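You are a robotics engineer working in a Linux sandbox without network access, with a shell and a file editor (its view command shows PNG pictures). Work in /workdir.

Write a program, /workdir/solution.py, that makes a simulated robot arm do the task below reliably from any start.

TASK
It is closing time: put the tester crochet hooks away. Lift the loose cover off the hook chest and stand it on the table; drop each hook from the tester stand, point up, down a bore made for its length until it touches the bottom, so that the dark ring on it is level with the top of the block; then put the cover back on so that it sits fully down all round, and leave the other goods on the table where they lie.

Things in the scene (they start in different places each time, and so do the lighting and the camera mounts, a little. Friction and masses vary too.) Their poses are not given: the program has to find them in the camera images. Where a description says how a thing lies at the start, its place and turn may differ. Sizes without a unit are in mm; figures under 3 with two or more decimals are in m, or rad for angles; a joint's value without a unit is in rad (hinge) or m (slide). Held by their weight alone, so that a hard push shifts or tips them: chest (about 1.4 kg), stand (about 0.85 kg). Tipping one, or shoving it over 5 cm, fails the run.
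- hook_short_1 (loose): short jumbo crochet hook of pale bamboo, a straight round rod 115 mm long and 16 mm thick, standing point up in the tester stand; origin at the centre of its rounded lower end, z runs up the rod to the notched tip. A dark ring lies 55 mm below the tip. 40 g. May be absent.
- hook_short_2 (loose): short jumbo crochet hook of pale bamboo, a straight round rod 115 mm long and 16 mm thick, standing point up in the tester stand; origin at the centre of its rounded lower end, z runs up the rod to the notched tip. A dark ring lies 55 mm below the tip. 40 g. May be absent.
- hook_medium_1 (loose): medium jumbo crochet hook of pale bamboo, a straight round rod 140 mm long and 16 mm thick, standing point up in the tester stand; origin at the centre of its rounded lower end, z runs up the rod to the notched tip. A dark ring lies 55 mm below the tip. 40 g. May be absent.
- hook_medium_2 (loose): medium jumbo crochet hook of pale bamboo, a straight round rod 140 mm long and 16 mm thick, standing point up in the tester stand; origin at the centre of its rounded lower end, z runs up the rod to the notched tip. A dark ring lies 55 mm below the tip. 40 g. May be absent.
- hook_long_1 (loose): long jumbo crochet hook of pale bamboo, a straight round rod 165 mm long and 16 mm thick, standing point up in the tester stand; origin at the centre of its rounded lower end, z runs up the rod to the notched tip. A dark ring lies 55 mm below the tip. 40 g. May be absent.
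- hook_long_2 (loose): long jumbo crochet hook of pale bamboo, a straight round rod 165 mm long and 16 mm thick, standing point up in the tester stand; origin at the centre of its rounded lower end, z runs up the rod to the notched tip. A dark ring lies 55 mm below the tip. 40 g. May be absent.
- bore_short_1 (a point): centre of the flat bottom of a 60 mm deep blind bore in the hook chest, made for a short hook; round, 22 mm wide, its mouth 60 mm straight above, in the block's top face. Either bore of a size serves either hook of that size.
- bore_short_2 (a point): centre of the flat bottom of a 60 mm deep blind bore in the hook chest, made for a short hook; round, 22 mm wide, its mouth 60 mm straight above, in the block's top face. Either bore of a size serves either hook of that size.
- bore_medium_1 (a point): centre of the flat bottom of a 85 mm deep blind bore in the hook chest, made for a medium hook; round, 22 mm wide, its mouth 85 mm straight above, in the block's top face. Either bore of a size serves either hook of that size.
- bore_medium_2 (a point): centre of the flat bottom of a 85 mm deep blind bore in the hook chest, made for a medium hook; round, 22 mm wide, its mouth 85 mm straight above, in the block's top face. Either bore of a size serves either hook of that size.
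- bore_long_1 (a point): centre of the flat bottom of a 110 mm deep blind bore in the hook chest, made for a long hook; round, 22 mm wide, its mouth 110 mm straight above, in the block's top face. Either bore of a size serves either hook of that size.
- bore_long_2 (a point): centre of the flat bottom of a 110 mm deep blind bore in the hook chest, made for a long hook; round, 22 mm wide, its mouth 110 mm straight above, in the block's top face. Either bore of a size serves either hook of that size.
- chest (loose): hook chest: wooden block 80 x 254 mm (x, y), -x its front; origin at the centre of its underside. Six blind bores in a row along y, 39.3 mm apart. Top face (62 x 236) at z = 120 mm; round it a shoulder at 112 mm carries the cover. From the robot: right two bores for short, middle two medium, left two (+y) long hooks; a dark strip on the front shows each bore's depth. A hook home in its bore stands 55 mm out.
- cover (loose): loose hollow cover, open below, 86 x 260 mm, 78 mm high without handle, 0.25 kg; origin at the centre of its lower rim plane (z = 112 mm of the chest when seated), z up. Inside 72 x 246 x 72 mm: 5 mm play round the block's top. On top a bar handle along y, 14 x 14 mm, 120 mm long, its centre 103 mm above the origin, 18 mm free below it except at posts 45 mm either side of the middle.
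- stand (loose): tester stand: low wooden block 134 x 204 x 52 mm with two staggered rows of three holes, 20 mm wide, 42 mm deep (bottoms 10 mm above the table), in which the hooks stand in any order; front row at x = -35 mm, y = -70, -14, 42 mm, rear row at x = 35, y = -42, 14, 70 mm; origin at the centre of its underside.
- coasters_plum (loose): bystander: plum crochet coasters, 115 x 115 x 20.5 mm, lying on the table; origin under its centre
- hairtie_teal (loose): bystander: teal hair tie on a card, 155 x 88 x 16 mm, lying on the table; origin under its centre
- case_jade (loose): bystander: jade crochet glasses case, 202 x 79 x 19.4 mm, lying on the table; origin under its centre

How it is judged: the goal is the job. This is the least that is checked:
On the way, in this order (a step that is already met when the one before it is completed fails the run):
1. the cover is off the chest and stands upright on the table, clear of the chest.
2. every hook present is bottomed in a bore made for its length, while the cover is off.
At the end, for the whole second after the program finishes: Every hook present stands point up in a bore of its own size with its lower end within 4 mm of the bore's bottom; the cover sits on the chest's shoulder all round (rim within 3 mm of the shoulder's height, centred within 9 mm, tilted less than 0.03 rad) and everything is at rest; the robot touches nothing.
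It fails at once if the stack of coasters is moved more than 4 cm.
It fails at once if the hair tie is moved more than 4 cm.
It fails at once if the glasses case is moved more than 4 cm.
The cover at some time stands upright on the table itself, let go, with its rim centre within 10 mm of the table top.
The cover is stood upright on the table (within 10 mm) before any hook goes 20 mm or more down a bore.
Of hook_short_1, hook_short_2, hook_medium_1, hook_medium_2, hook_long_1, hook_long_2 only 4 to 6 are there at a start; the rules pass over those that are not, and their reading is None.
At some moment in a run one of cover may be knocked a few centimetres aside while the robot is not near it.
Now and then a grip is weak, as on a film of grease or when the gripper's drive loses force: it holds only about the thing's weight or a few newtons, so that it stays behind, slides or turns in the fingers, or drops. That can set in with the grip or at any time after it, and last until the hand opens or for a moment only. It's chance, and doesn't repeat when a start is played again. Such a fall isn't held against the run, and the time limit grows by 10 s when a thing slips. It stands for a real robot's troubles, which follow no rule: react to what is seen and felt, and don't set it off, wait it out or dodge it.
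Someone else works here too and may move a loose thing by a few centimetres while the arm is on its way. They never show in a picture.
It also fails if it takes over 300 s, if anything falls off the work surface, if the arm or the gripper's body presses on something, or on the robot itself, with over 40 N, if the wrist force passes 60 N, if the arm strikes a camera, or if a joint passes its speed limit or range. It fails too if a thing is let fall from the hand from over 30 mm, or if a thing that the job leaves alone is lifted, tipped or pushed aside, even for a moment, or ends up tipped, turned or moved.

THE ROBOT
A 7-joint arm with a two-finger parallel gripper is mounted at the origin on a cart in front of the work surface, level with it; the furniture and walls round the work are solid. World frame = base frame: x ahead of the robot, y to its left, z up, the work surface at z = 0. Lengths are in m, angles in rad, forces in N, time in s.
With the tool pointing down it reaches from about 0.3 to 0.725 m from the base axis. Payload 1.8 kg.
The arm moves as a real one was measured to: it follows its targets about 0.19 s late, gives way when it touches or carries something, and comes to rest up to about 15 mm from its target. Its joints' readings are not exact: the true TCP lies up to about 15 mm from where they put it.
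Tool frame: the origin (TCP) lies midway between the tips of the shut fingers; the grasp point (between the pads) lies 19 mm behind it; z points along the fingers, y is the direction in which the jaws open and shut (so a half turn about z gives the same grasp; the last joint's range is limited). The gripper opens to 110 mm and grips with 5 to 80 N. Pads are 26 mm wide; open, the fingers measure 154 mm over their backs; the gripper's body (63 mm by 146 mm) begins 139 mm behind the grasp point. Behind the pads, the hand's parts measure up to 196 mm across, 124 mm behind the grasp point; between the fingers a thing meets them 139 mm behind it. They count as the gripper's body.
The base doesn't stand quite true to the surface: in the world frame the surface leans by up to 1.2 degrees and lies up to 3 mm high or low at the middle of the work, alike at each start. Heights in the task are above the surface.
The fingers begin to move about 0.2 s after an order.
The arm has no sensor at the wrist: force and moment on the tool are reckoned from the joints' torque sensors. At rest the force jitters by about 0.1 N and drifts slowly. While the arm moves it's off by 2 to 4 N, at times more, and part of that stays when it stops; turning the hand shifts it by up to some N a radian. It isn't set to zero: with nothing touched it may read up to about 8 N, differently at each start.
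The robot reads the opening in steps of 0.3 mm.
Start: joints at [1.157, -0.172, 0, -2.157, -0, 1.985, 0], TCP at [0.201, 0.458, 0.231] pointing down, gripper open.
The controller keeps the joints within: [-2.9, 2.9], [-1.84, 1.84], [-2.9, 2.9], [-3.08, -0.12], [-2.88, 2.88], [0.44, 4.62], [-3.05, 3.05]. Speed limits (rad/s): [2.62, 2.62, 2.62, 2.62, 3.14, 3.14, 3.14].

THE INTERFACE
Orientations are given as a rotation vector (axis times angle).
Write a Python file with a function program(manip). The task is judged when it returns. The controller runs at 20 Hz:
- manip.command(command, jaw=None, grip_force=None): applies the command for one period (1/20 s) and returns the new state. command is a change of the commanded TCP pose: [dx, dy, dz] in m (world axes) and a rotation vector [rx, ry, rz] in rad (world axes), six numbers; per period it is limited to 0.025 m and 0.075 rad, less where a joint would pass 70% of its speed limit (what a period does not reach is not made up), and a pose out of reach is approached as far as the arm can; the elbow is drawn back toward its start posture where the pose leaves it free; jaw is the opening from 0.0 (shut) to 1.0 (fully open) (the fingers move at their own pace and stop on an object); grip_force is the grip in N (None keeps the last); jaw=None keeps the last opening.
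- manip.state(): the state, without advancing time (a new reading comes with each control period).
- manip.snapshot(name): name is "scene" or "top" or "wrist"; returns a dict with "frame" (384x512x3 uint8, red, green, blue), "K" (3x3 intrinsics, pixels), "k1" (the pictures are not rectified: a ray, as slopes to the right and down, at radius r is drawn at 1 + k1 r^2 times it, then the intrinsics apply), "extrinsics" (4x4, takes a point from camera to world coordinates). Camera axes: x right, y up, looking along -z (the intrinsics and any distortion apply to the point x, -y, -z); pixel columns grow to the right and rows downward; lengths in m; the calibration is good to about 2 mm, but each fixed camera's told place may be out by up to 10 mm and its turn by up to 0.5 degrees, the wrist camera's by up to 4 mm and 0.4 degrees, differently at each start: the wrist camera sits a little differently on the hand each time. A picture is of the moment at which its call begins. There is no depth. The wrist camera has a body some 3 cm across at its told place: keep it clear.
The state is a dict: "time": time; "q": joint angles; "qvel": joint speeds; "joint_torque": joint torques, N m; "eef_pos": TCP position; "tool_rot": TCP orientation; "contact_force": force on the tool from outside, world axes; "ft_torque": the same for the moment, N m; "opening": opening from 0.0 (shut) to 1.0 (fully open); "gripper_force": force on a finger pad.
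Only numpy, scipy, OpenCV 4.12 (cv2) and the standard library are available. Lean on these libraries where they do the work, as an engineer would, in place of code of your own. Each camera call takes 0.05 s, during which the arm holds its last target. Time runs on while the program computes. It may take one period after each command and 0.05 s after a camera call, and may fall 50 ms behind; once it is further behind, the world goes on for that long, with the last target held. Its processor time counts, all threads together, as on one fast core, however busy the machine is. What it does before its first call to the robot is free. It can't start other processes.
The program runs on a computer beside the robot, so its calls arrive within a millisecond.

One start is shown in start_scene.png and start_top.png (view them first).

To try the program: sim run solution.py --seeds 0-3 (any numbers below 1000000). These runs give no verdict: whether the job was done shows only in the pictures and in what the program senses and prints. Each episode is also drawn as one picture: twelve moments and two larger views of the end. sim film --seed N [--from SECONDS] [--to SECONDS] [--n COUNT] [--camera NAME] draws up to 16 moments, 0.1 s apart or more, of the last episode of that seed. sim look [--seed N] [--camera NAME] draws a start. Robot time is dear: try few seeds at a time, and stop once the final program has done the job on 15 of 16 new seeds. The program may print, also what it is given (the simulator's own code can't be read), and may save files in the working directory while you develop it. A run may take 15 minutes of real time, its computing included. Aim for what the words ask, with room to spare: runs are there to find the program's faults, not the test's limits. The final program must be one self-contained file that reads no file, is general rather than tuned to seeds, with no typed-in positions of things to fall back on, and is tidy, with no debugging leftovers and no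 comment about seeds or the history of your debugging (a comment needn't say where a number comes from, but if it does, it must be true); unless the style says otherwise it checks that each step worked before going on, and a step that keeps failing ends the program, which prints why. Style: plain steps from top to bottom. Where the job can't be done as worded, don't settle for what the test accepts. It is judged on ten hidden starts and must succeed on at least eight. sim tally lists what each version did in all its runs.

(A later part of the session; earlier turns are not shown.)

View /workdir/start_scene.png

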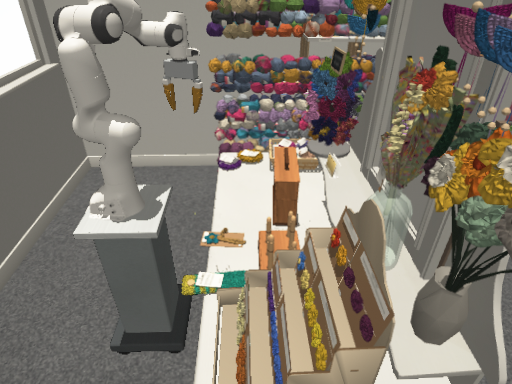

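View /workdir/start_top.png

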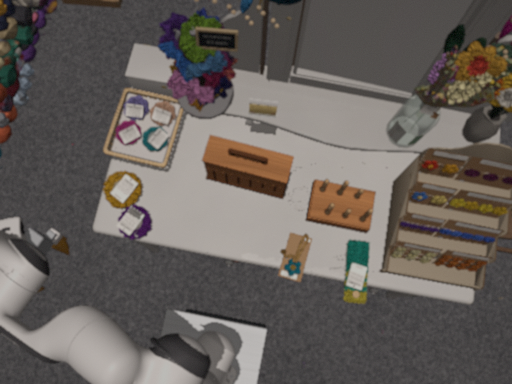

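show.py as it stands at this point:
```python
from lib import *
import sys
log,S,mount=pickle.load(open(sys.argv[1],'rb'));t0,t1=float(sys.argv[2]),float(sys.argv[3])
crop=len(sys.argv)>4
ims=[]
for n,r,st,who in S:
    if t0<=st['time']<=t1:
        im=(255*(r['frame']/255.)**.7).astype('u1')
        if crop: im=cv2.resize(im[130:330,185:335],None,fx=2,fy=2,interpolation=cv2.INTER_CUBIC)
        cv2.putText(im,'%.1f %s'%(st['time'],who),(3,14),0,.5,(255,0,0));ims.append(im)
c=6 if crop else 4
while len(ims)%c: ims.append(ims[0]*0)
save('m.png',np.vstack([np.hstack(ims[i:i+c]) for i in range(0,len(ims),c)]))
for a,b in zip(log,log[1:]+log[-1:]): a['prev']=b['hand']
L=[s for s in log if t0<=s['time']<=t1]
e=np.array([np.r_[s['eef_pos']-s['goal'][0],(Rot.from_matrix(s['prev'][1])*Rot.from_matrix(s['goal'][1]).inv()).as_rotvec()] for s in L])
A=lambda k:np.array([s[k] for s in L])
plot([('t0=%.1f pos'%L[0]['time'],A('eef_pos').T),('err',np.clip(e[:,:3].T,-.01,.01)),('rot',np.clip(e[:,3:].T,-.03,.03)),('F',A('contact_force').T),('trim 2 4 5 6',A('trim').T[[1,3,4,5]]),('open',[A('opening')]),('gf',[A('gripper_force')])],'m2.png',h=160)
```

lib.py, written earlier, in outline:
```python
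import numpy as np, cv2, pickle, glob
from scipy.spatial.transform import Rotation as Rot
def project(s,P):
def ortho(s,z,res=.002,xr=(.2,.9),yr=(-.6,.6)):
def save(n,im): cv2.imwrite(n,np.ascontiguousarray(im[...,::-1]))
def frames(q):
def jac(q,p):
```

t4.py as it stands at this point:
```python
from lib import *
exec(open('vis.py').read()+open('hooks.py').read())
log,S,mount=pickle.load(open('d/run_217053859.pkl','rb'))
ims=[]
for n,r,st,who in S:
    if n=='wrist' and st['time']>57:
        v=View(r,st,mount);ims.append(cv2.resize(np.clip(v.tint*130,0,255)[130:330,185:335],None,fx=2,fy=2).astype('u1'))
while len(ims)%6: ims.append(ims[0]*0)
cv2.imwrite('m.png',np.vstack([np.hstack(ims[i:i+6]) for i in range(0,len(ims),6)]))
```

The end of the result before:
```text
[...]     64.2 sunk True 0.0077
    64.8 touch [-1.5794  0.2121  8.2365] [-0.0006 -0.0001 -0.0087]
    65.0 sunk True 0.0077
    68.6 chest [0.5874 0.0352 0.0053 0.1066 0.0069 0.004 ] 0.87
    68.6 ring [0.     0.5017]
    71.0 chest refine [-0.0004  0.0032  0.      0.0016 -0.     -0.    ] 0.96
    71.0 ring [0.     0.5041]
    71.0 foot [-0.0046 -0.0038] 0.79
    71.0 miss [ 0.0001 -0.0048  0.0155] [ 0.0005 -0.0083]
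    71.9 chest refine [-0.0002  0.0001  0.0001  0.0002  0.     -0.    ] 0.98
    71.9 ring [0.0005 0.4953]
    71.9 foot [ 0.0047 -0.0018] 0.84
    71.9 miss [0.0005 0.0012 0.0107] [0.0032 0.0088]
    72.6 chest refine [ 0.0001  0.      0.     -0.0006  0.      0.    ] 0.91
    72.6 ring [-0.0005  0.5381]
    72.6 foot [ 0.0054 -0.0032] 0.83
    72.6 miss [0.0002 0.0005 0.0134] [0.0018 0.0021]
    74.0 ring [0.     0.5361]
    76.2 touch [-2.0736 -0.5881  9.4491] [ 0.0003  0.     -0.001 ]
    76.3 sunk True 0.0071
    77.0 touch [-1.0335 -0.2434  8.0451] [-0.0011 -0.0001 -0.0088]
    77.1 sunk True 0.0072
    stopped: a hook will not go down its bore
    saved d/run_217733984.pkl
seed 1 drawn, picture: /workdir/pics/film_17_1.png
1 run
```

```bash
cd /workdir; python3 show.py d/run_217733984.pkl 0 46
```

View /workdir/m.png

View /workdir/m2.png

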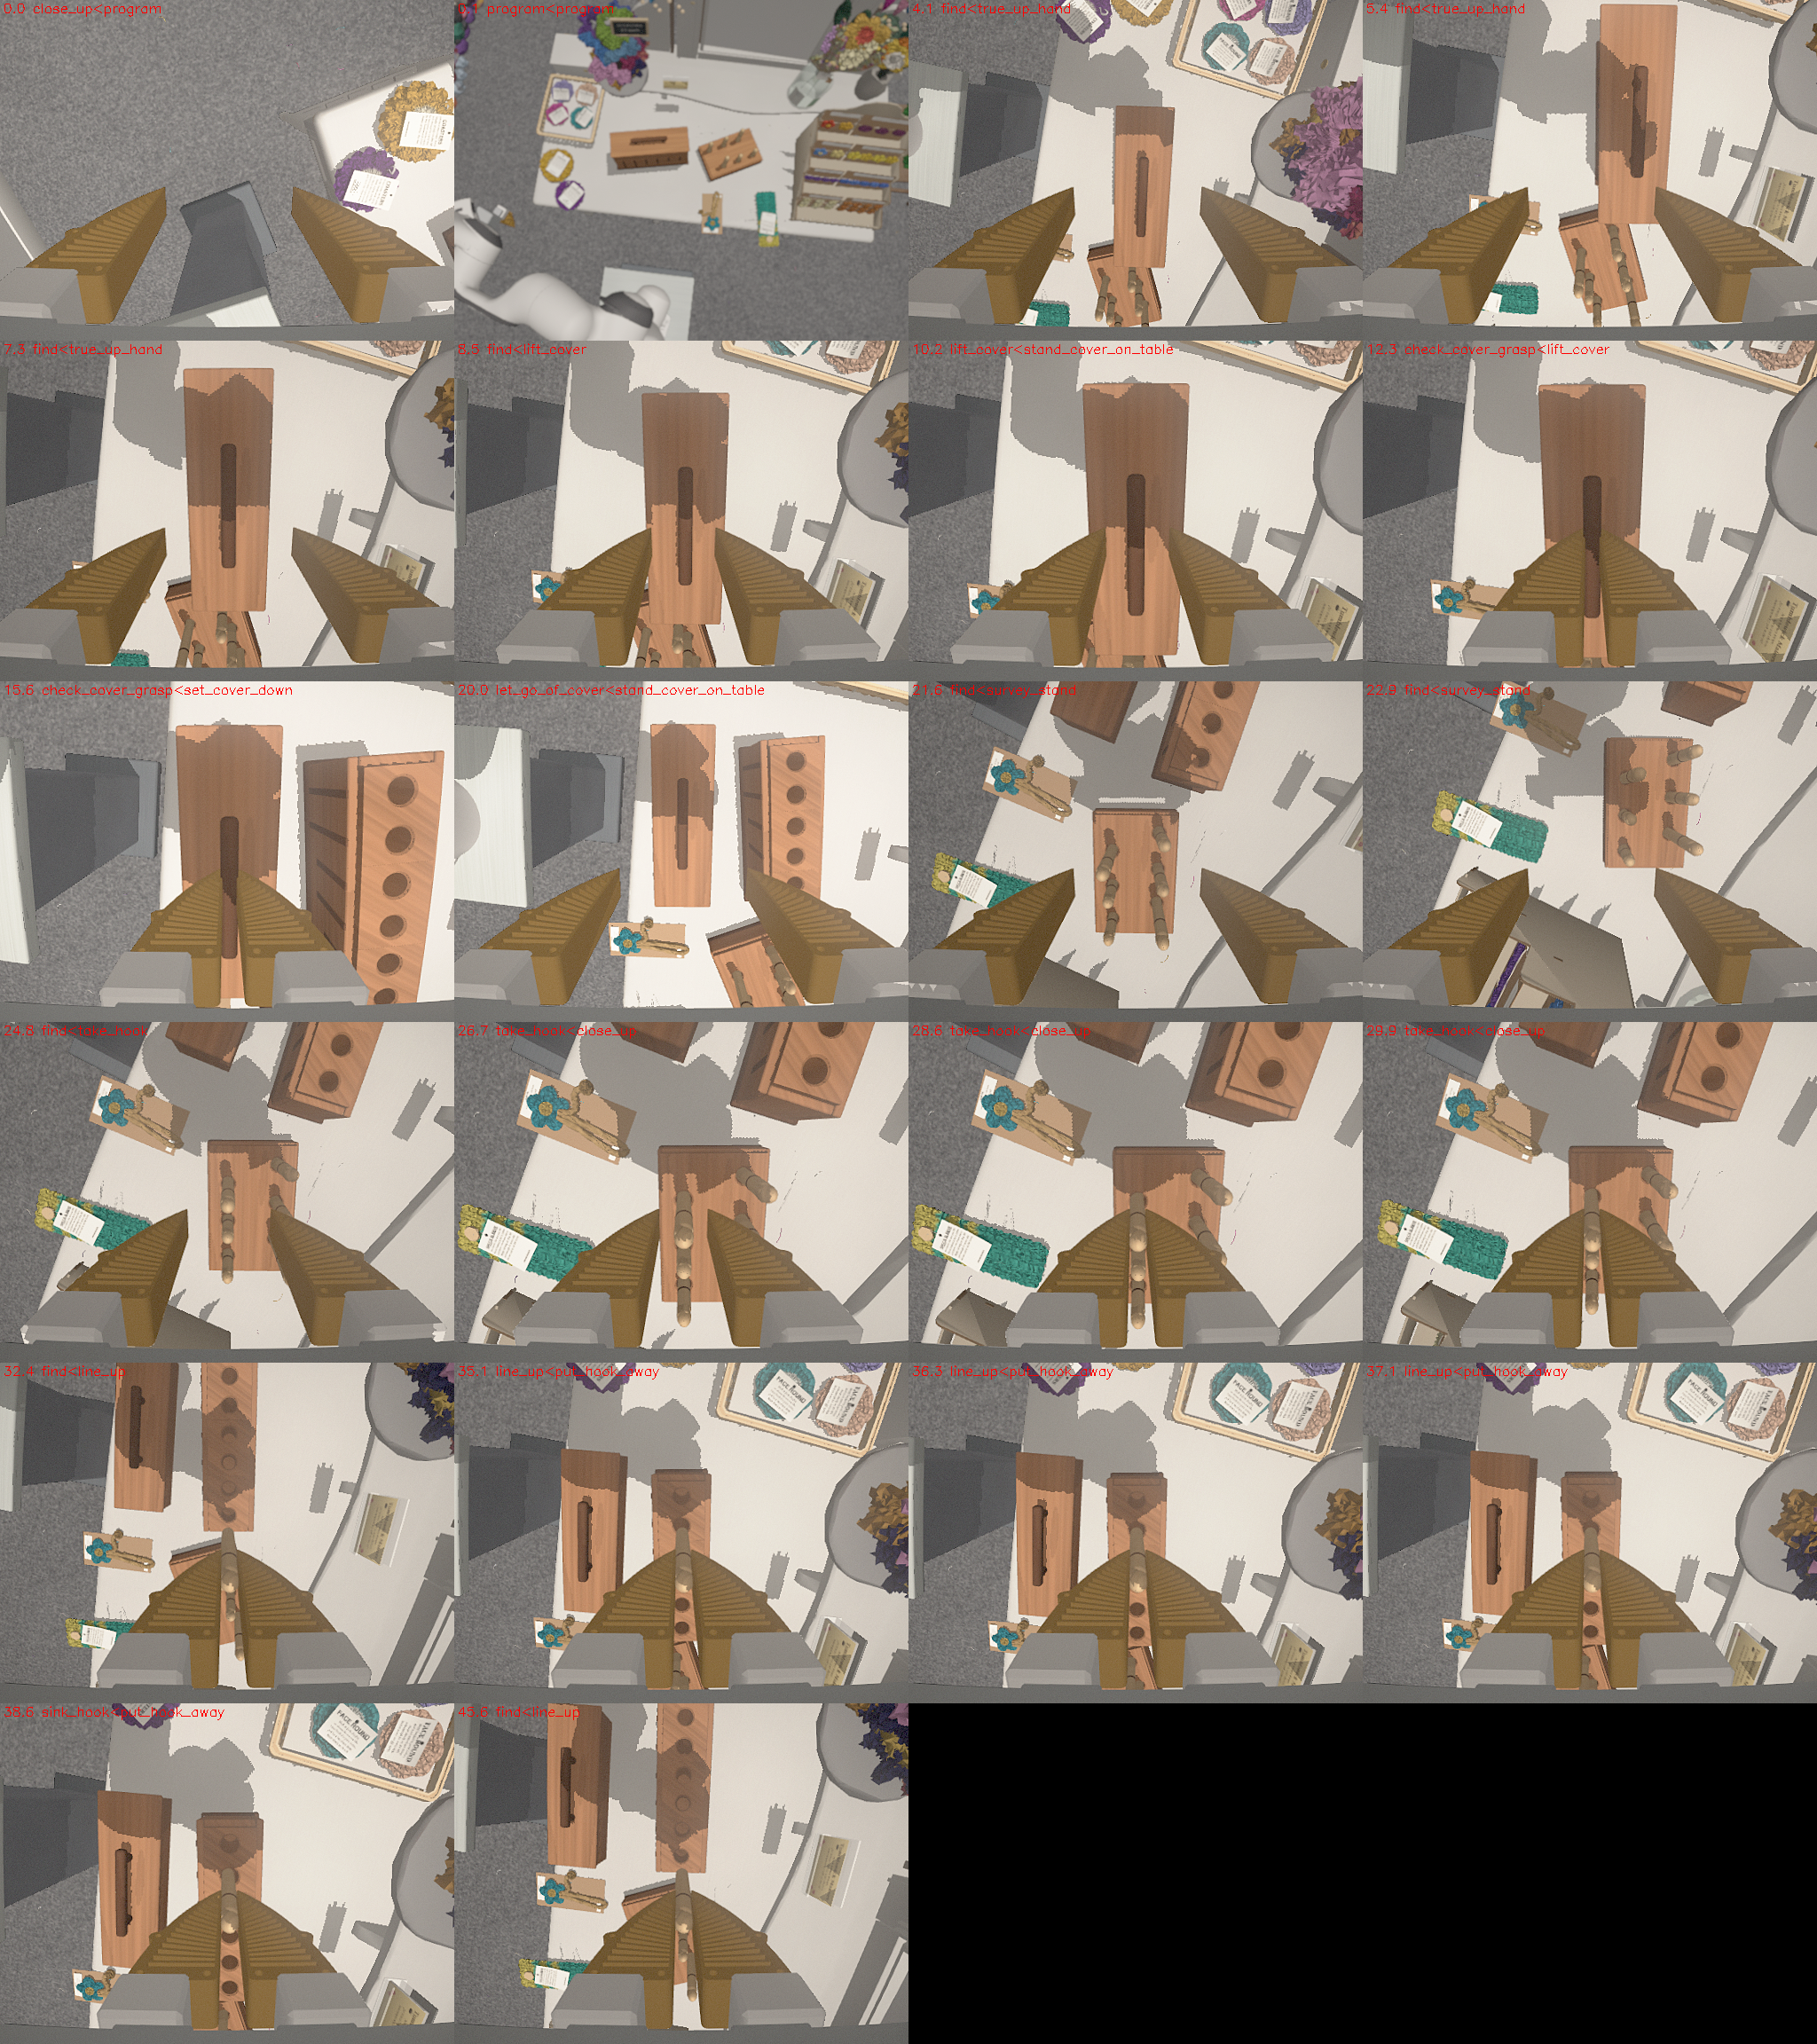

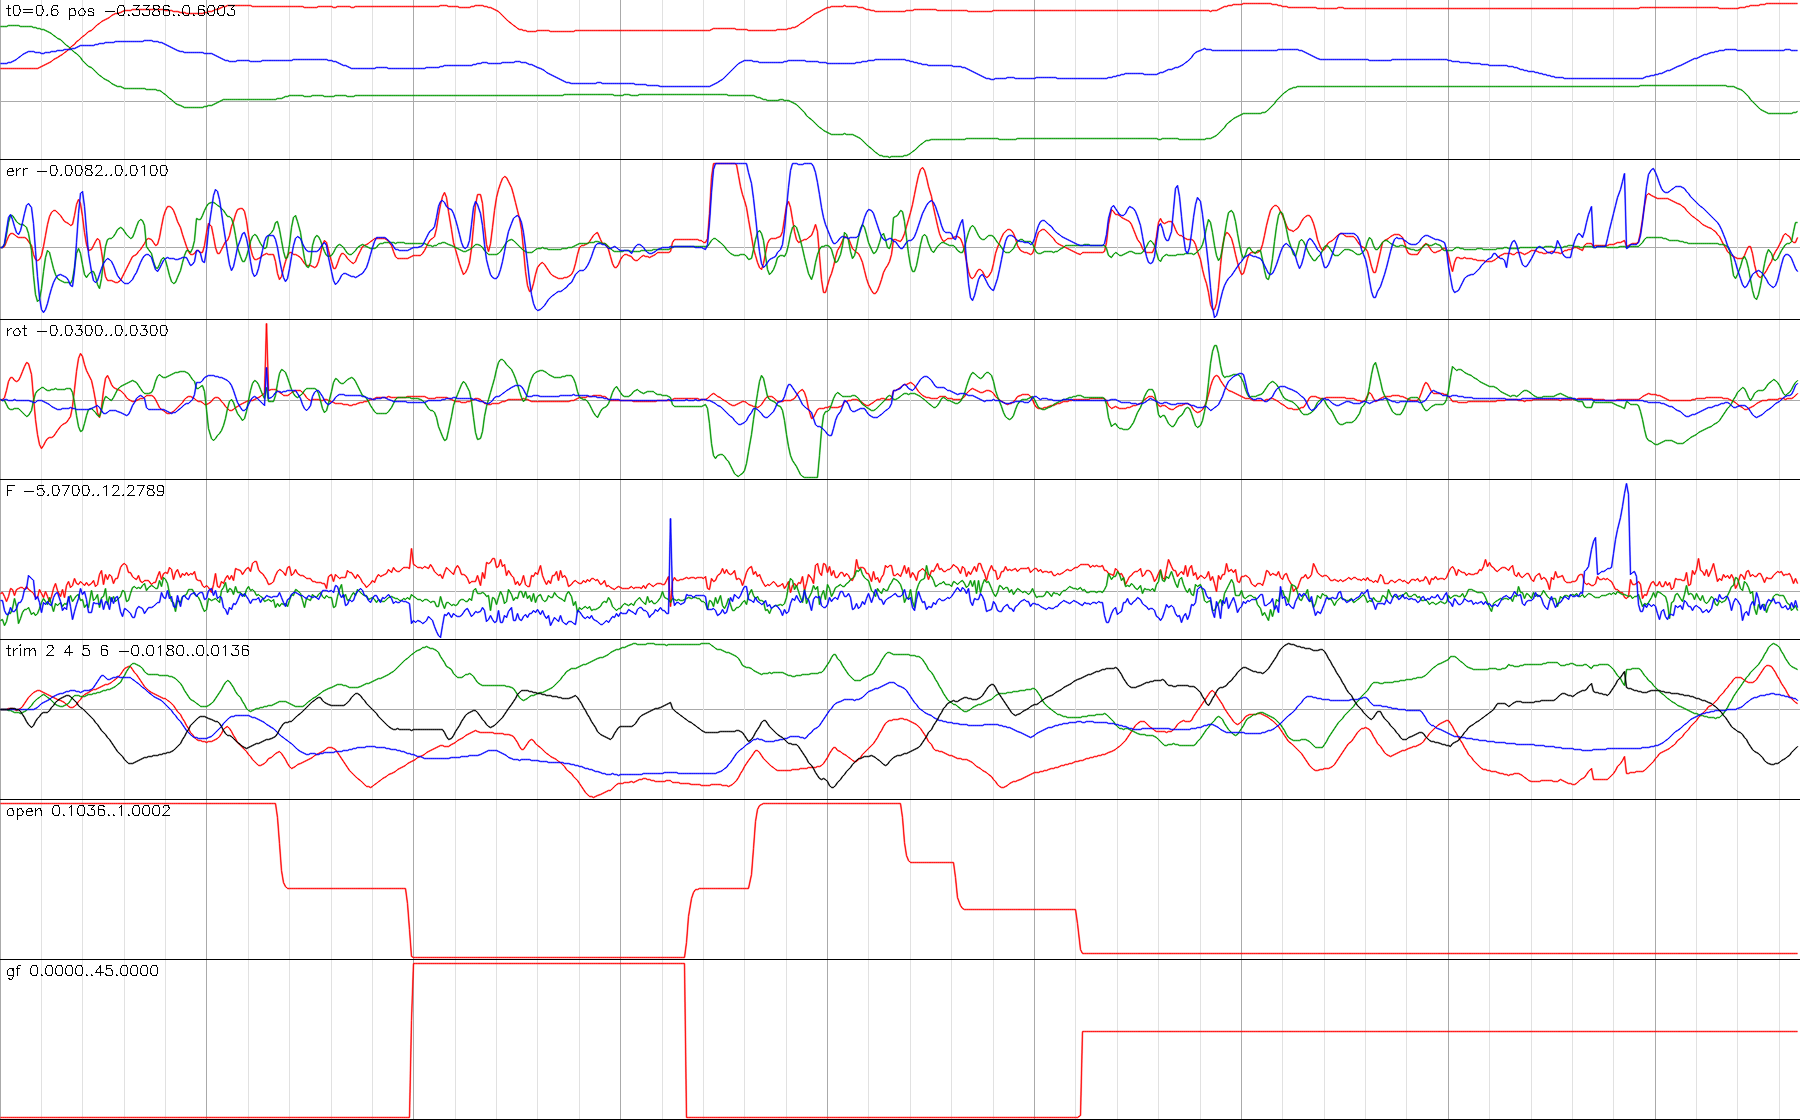

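```bash
cd /workdir; cat > fr.py <<'E'
from lib import *
import sys
exec(open('solution.py').read())
def fk(q):
    T=frames(q)[-1];return T[:3,3]+.3483*T[:3,2],T[:3,:3]
def ik(pose,q):
    q=q.copy()
    for _ in range(3):
        p=fk(q);q+=np.linalg.pinv(jac(q,p[0]))@difference(pose,p)
    return q
for f in sys.argv[1:]:
    log,S,_=pickle.load(open(f,'rb'));sent=(np.array([.2008,.4573,.2306]),rotation([2.63,1.7174,-.0012]));T=[]
    for s in log: sent=shifted(sent,s['c']);T.append(ik(sent,s['q']))
    T=np.array(T);Q=np.array([s['q'] for s in log]);V=np.array([s['qvel'] for s in log]);tq=np.array([s['joint_torque'] for s in log]);t=np.array([s['time'] for s in log])
    A=np.gradient(V,axis=0)/.05;ser=[]
    for j in (1,3,4,5,6):
        k=np.arange(6,len(T)-2);m=(abs(V[k,j])>.01)&(V[k-2,j]*V[k,j]>0)&(V[k+1,j]*V[k,j]>0)&(t[k+1]-t[k-5]<.31);k=k[m]
        y=(T[k-1,j]+T[k-2,j])/2-Q[k,j];sg=np.sign(V[k,j])
        X=np.c_[sg,sg*0+1,V[k,j],A[k,j],sg*(abs(tq[k,j])-abs(tq[k,j]).mean()),tq[k,j]-tq[k,j].mean()]
        c=np.linalg.lstsq(X,y,rcond=None)[0];print(j+1,len(k),c,(y-X@c).std().round(4),abs(tq[k,j]).mean().round(1),tq[k,j].std().round(1))
E
python3 fr.py d/run_217733984.pkl d/run_217241806.pkl
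cat > bundle.py <<'E'
from lib import *
import sys
exec(open('solution.py').read())
def dbg(*a): pass
def fk(q):
    T=frames(q)[-1];return T[:3,3]+.3483*T[:3,2],T[:3,:3]
def go(f,t1,ch,st,tc):
    log,S,mount=pickle.load(open(f,'rb'));obs=[]
    for n,r,s,who in S:
        if n!='wrist' or not 1<s['time']<t1: continue
        v=WristView(r,s,(s['eef_pos'],rotation(s['tool_rot'])),mount);t=s['time']
        for name,b,p in(('c',SHUT_CHEST if t<tc[0] else CHEST,ch),('s',STAND,st)):
            if name=='c' and tc[0]<t<tc[1]: continue
            if np.linalg.norm(v.tcp[:2]-p[:2])>.22: continue
            q,m=best_fit(v,b,p,np.array([.02,.02,.006,.05,.02,.02]),.02)
            if m<.7: continue
            pts,nr=outline(v,b,q);px=v.project(place(q,pts));d,_=find_edges(v,px,nr,3);ok=np.isfinite(d)
            R=rotation(s['tool_rot']);obs.append((name,s['q'],v,R.T@(v.eye-v.tcp),R.T@v.R,pts[ok],nr[ok],px[ok]+d[ok,None]*nr[ok]))
    def res(x,per=False):
        out=[]
        for name,q,v,e,R,pts,nr,ed in obs:
            p,T=fk(q+x[:7]);v.eye=p+T@(e+x[7:10]);v.R=T@rotation(x[10:13])@R;P=pts.copy();d=x[25:]
            pl=P[:,2]<.0101
            if name=='c':
                pl&=(abs(P[:,0])>.042)|(abs(P[:,1])>.129);P[pl,:2]+=np.sign(P[pl,:2])*d[:2]*(abs(P[pl,:2])>[.0429,.1299])
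            else:
                P[pl,:2]*=1+d[2:4]/[.067,.102];bd=~pl&((abs(P[:,0])>.0655)|(abs(P[:,1])>.101));P[bd,:2]*=1+d[4:6]/[.067,.102];P[bd,2]*=1+d[6]/.043
            out.append(((v.project(place(x[13:19] if name=='c' else np.r_[x[19:23],x[17:19]+x[23:25]],P))-ed)*nr).sum(1)+d[7])
        if per: return out
        return np.r_[np.concatenate(out),x[:7]/.01,x[7:10]/.001,x[10:13]/.005,x[23:25]/.0005,x[25:32]/.005]
    x0=np.r_[np.zeros(13),ch,st[:4],np.zeros(10)];r=least_squares(res,x0,loss='soft_l1',f_scale=.5,x_scale='jac');x=r.x
    print('dq',x[:7],'cam',x[7:13]);print('chest',x[13:19],'stand',x[19:25],'dims',x[25:]);print([(o[0],round(float(np.median(abs(e))),2)) for o,e in zip(obs,res(x,True))])
go('d/run_217053859.pkl',94,np.array([.4844,.011,.002,-.239,-.02,0]),np.array([.584,-.33,.005,.182,-.02,0]),(10,15))
go('d/run_217733984.pkl',39,np.array([.578,.026,.003,.17,-.025,0]),np.array([.606,-.262,.012,.455,-.02,0]),(11,15))
E
python3 bundle.py
```

```text
2 724 [ 0.0042 -0.0069  0.1973  0.0153  0.0004  0.    ] 0.0101 35.9 6.4
4 911 [ 0.015  -0.0007  0.1751  0.0095  0.0012 -0.0036] 0.012 26.2 1.3
5 229 [ 0.0203 -0.0004  0.1103  0.0014 -0.0009 -0.0026] 0.0038 0.8 0.8
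6 871 [ 0.0244  0.0049  0.1093  0.0054 -0.0081  0.0008] 0.0069 2.9 0.7
7 453 [ 0.0185 -0.0004  0.111   0.0048  0.0058 -0.0091] 0.0054 0.3 0.3
2 159 [ 0.0128 -0.0054  0.1795  0.0152  0.0005 -0.0001] 0.0083 34.4 11.8
4 204 [ 0.0138  0.0035  0.2071  0.0062 -0.0039 -0.0017] 0.0134 26.4 1.0
5 219 [ 0.0129 -0.0006  0.2258  0.0007  0.0012 -0.0122] 0.0067 0.9 0.7
6 134 [ 0.0324  0.0134  0.1375  0.0071 -0.0208 -0.0112] 0.0104 2.8 0.7
7 213 [ 0.0174  0.0019  0.1111  0.0037  0.0191 -0.0193] 0.0055 0.3 0.3
dq [ 0.      0.0046  0.001  -0.0034  0.0178 -0.0085 -0.0222] cam [ 0.0002 -0.      0.0092 -0.0044  0.0038 -0.0013]
chest [ 0.4785  0.0232 -0.0102 -0.2215 -0.0046  0.0024] stand [ 0.5829 -0.3163 -0.0066  0.1996 -0.0008  0.    ] dims [ 0.0016  0.0015  0.0006  0.0009 -0.0008 -0.0003  0.0005 -0.0115]
[('c', 0.15), ('c', 0.18), ('c', 0.21), ('c', 0.28), ('c', 0.27), ('c', 0.22), ('c', 0.17), ('s', 0.31), ('s', 0.34), ('s', 0.49), ('s', 1.07), ('s', 0.37), ('s', 0.23), ('c', 0.26), ('c', 0.23), ('c', 0.19), ('c', 0.15), ('c', 0.17), ('c', 0.14), ('s', 0.24), ('s', 0.21), ('s', 0.26), ('s', 0.22), ('c', 0.14), ('c', 0.15), ('c', 0.1), ('c', 0.15), ('c', 0.17), ('c', 0.14), ('s', 0.28), ('s', 0.2), ('s', 0.25), ('s', 0.13), ('c', 0.13), ('c', 0.17)]
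dq [ 0.      0.0056  0.0031 -0.0077  0.0207 -0.0035 -0.0252] cam [-0.0034 -0.0004 -0.0001 -0.0008  0.0058 -0.0006]
chest [ 0.5712  0.0385 -0.0042  0.1939 -0.0028  0.0031] stand [ 0.6012 -0.244  -0.      0.4729  0.      0.    ] dims [ 0.0015  0.0018  0.0004 -0.0005 -0.0013 -0.0005  0.0016  0.0657]
[('c', 0.42), ('c', 0.16), ('c', 0.12), ('c', 0.14), ('c', 0.25), ('c', 0.5), ('c', 0.28), ('s', 0.15), ('s', 0.23), ('s', 0.14), ('s', 0.19), ('s', 0.24), ('s', 0.19), ('c', 0.25), ('s', 0.14), ('c', 0.1), ('c', 0.13), ('c', 0.13), ('c', 0.09)]
```

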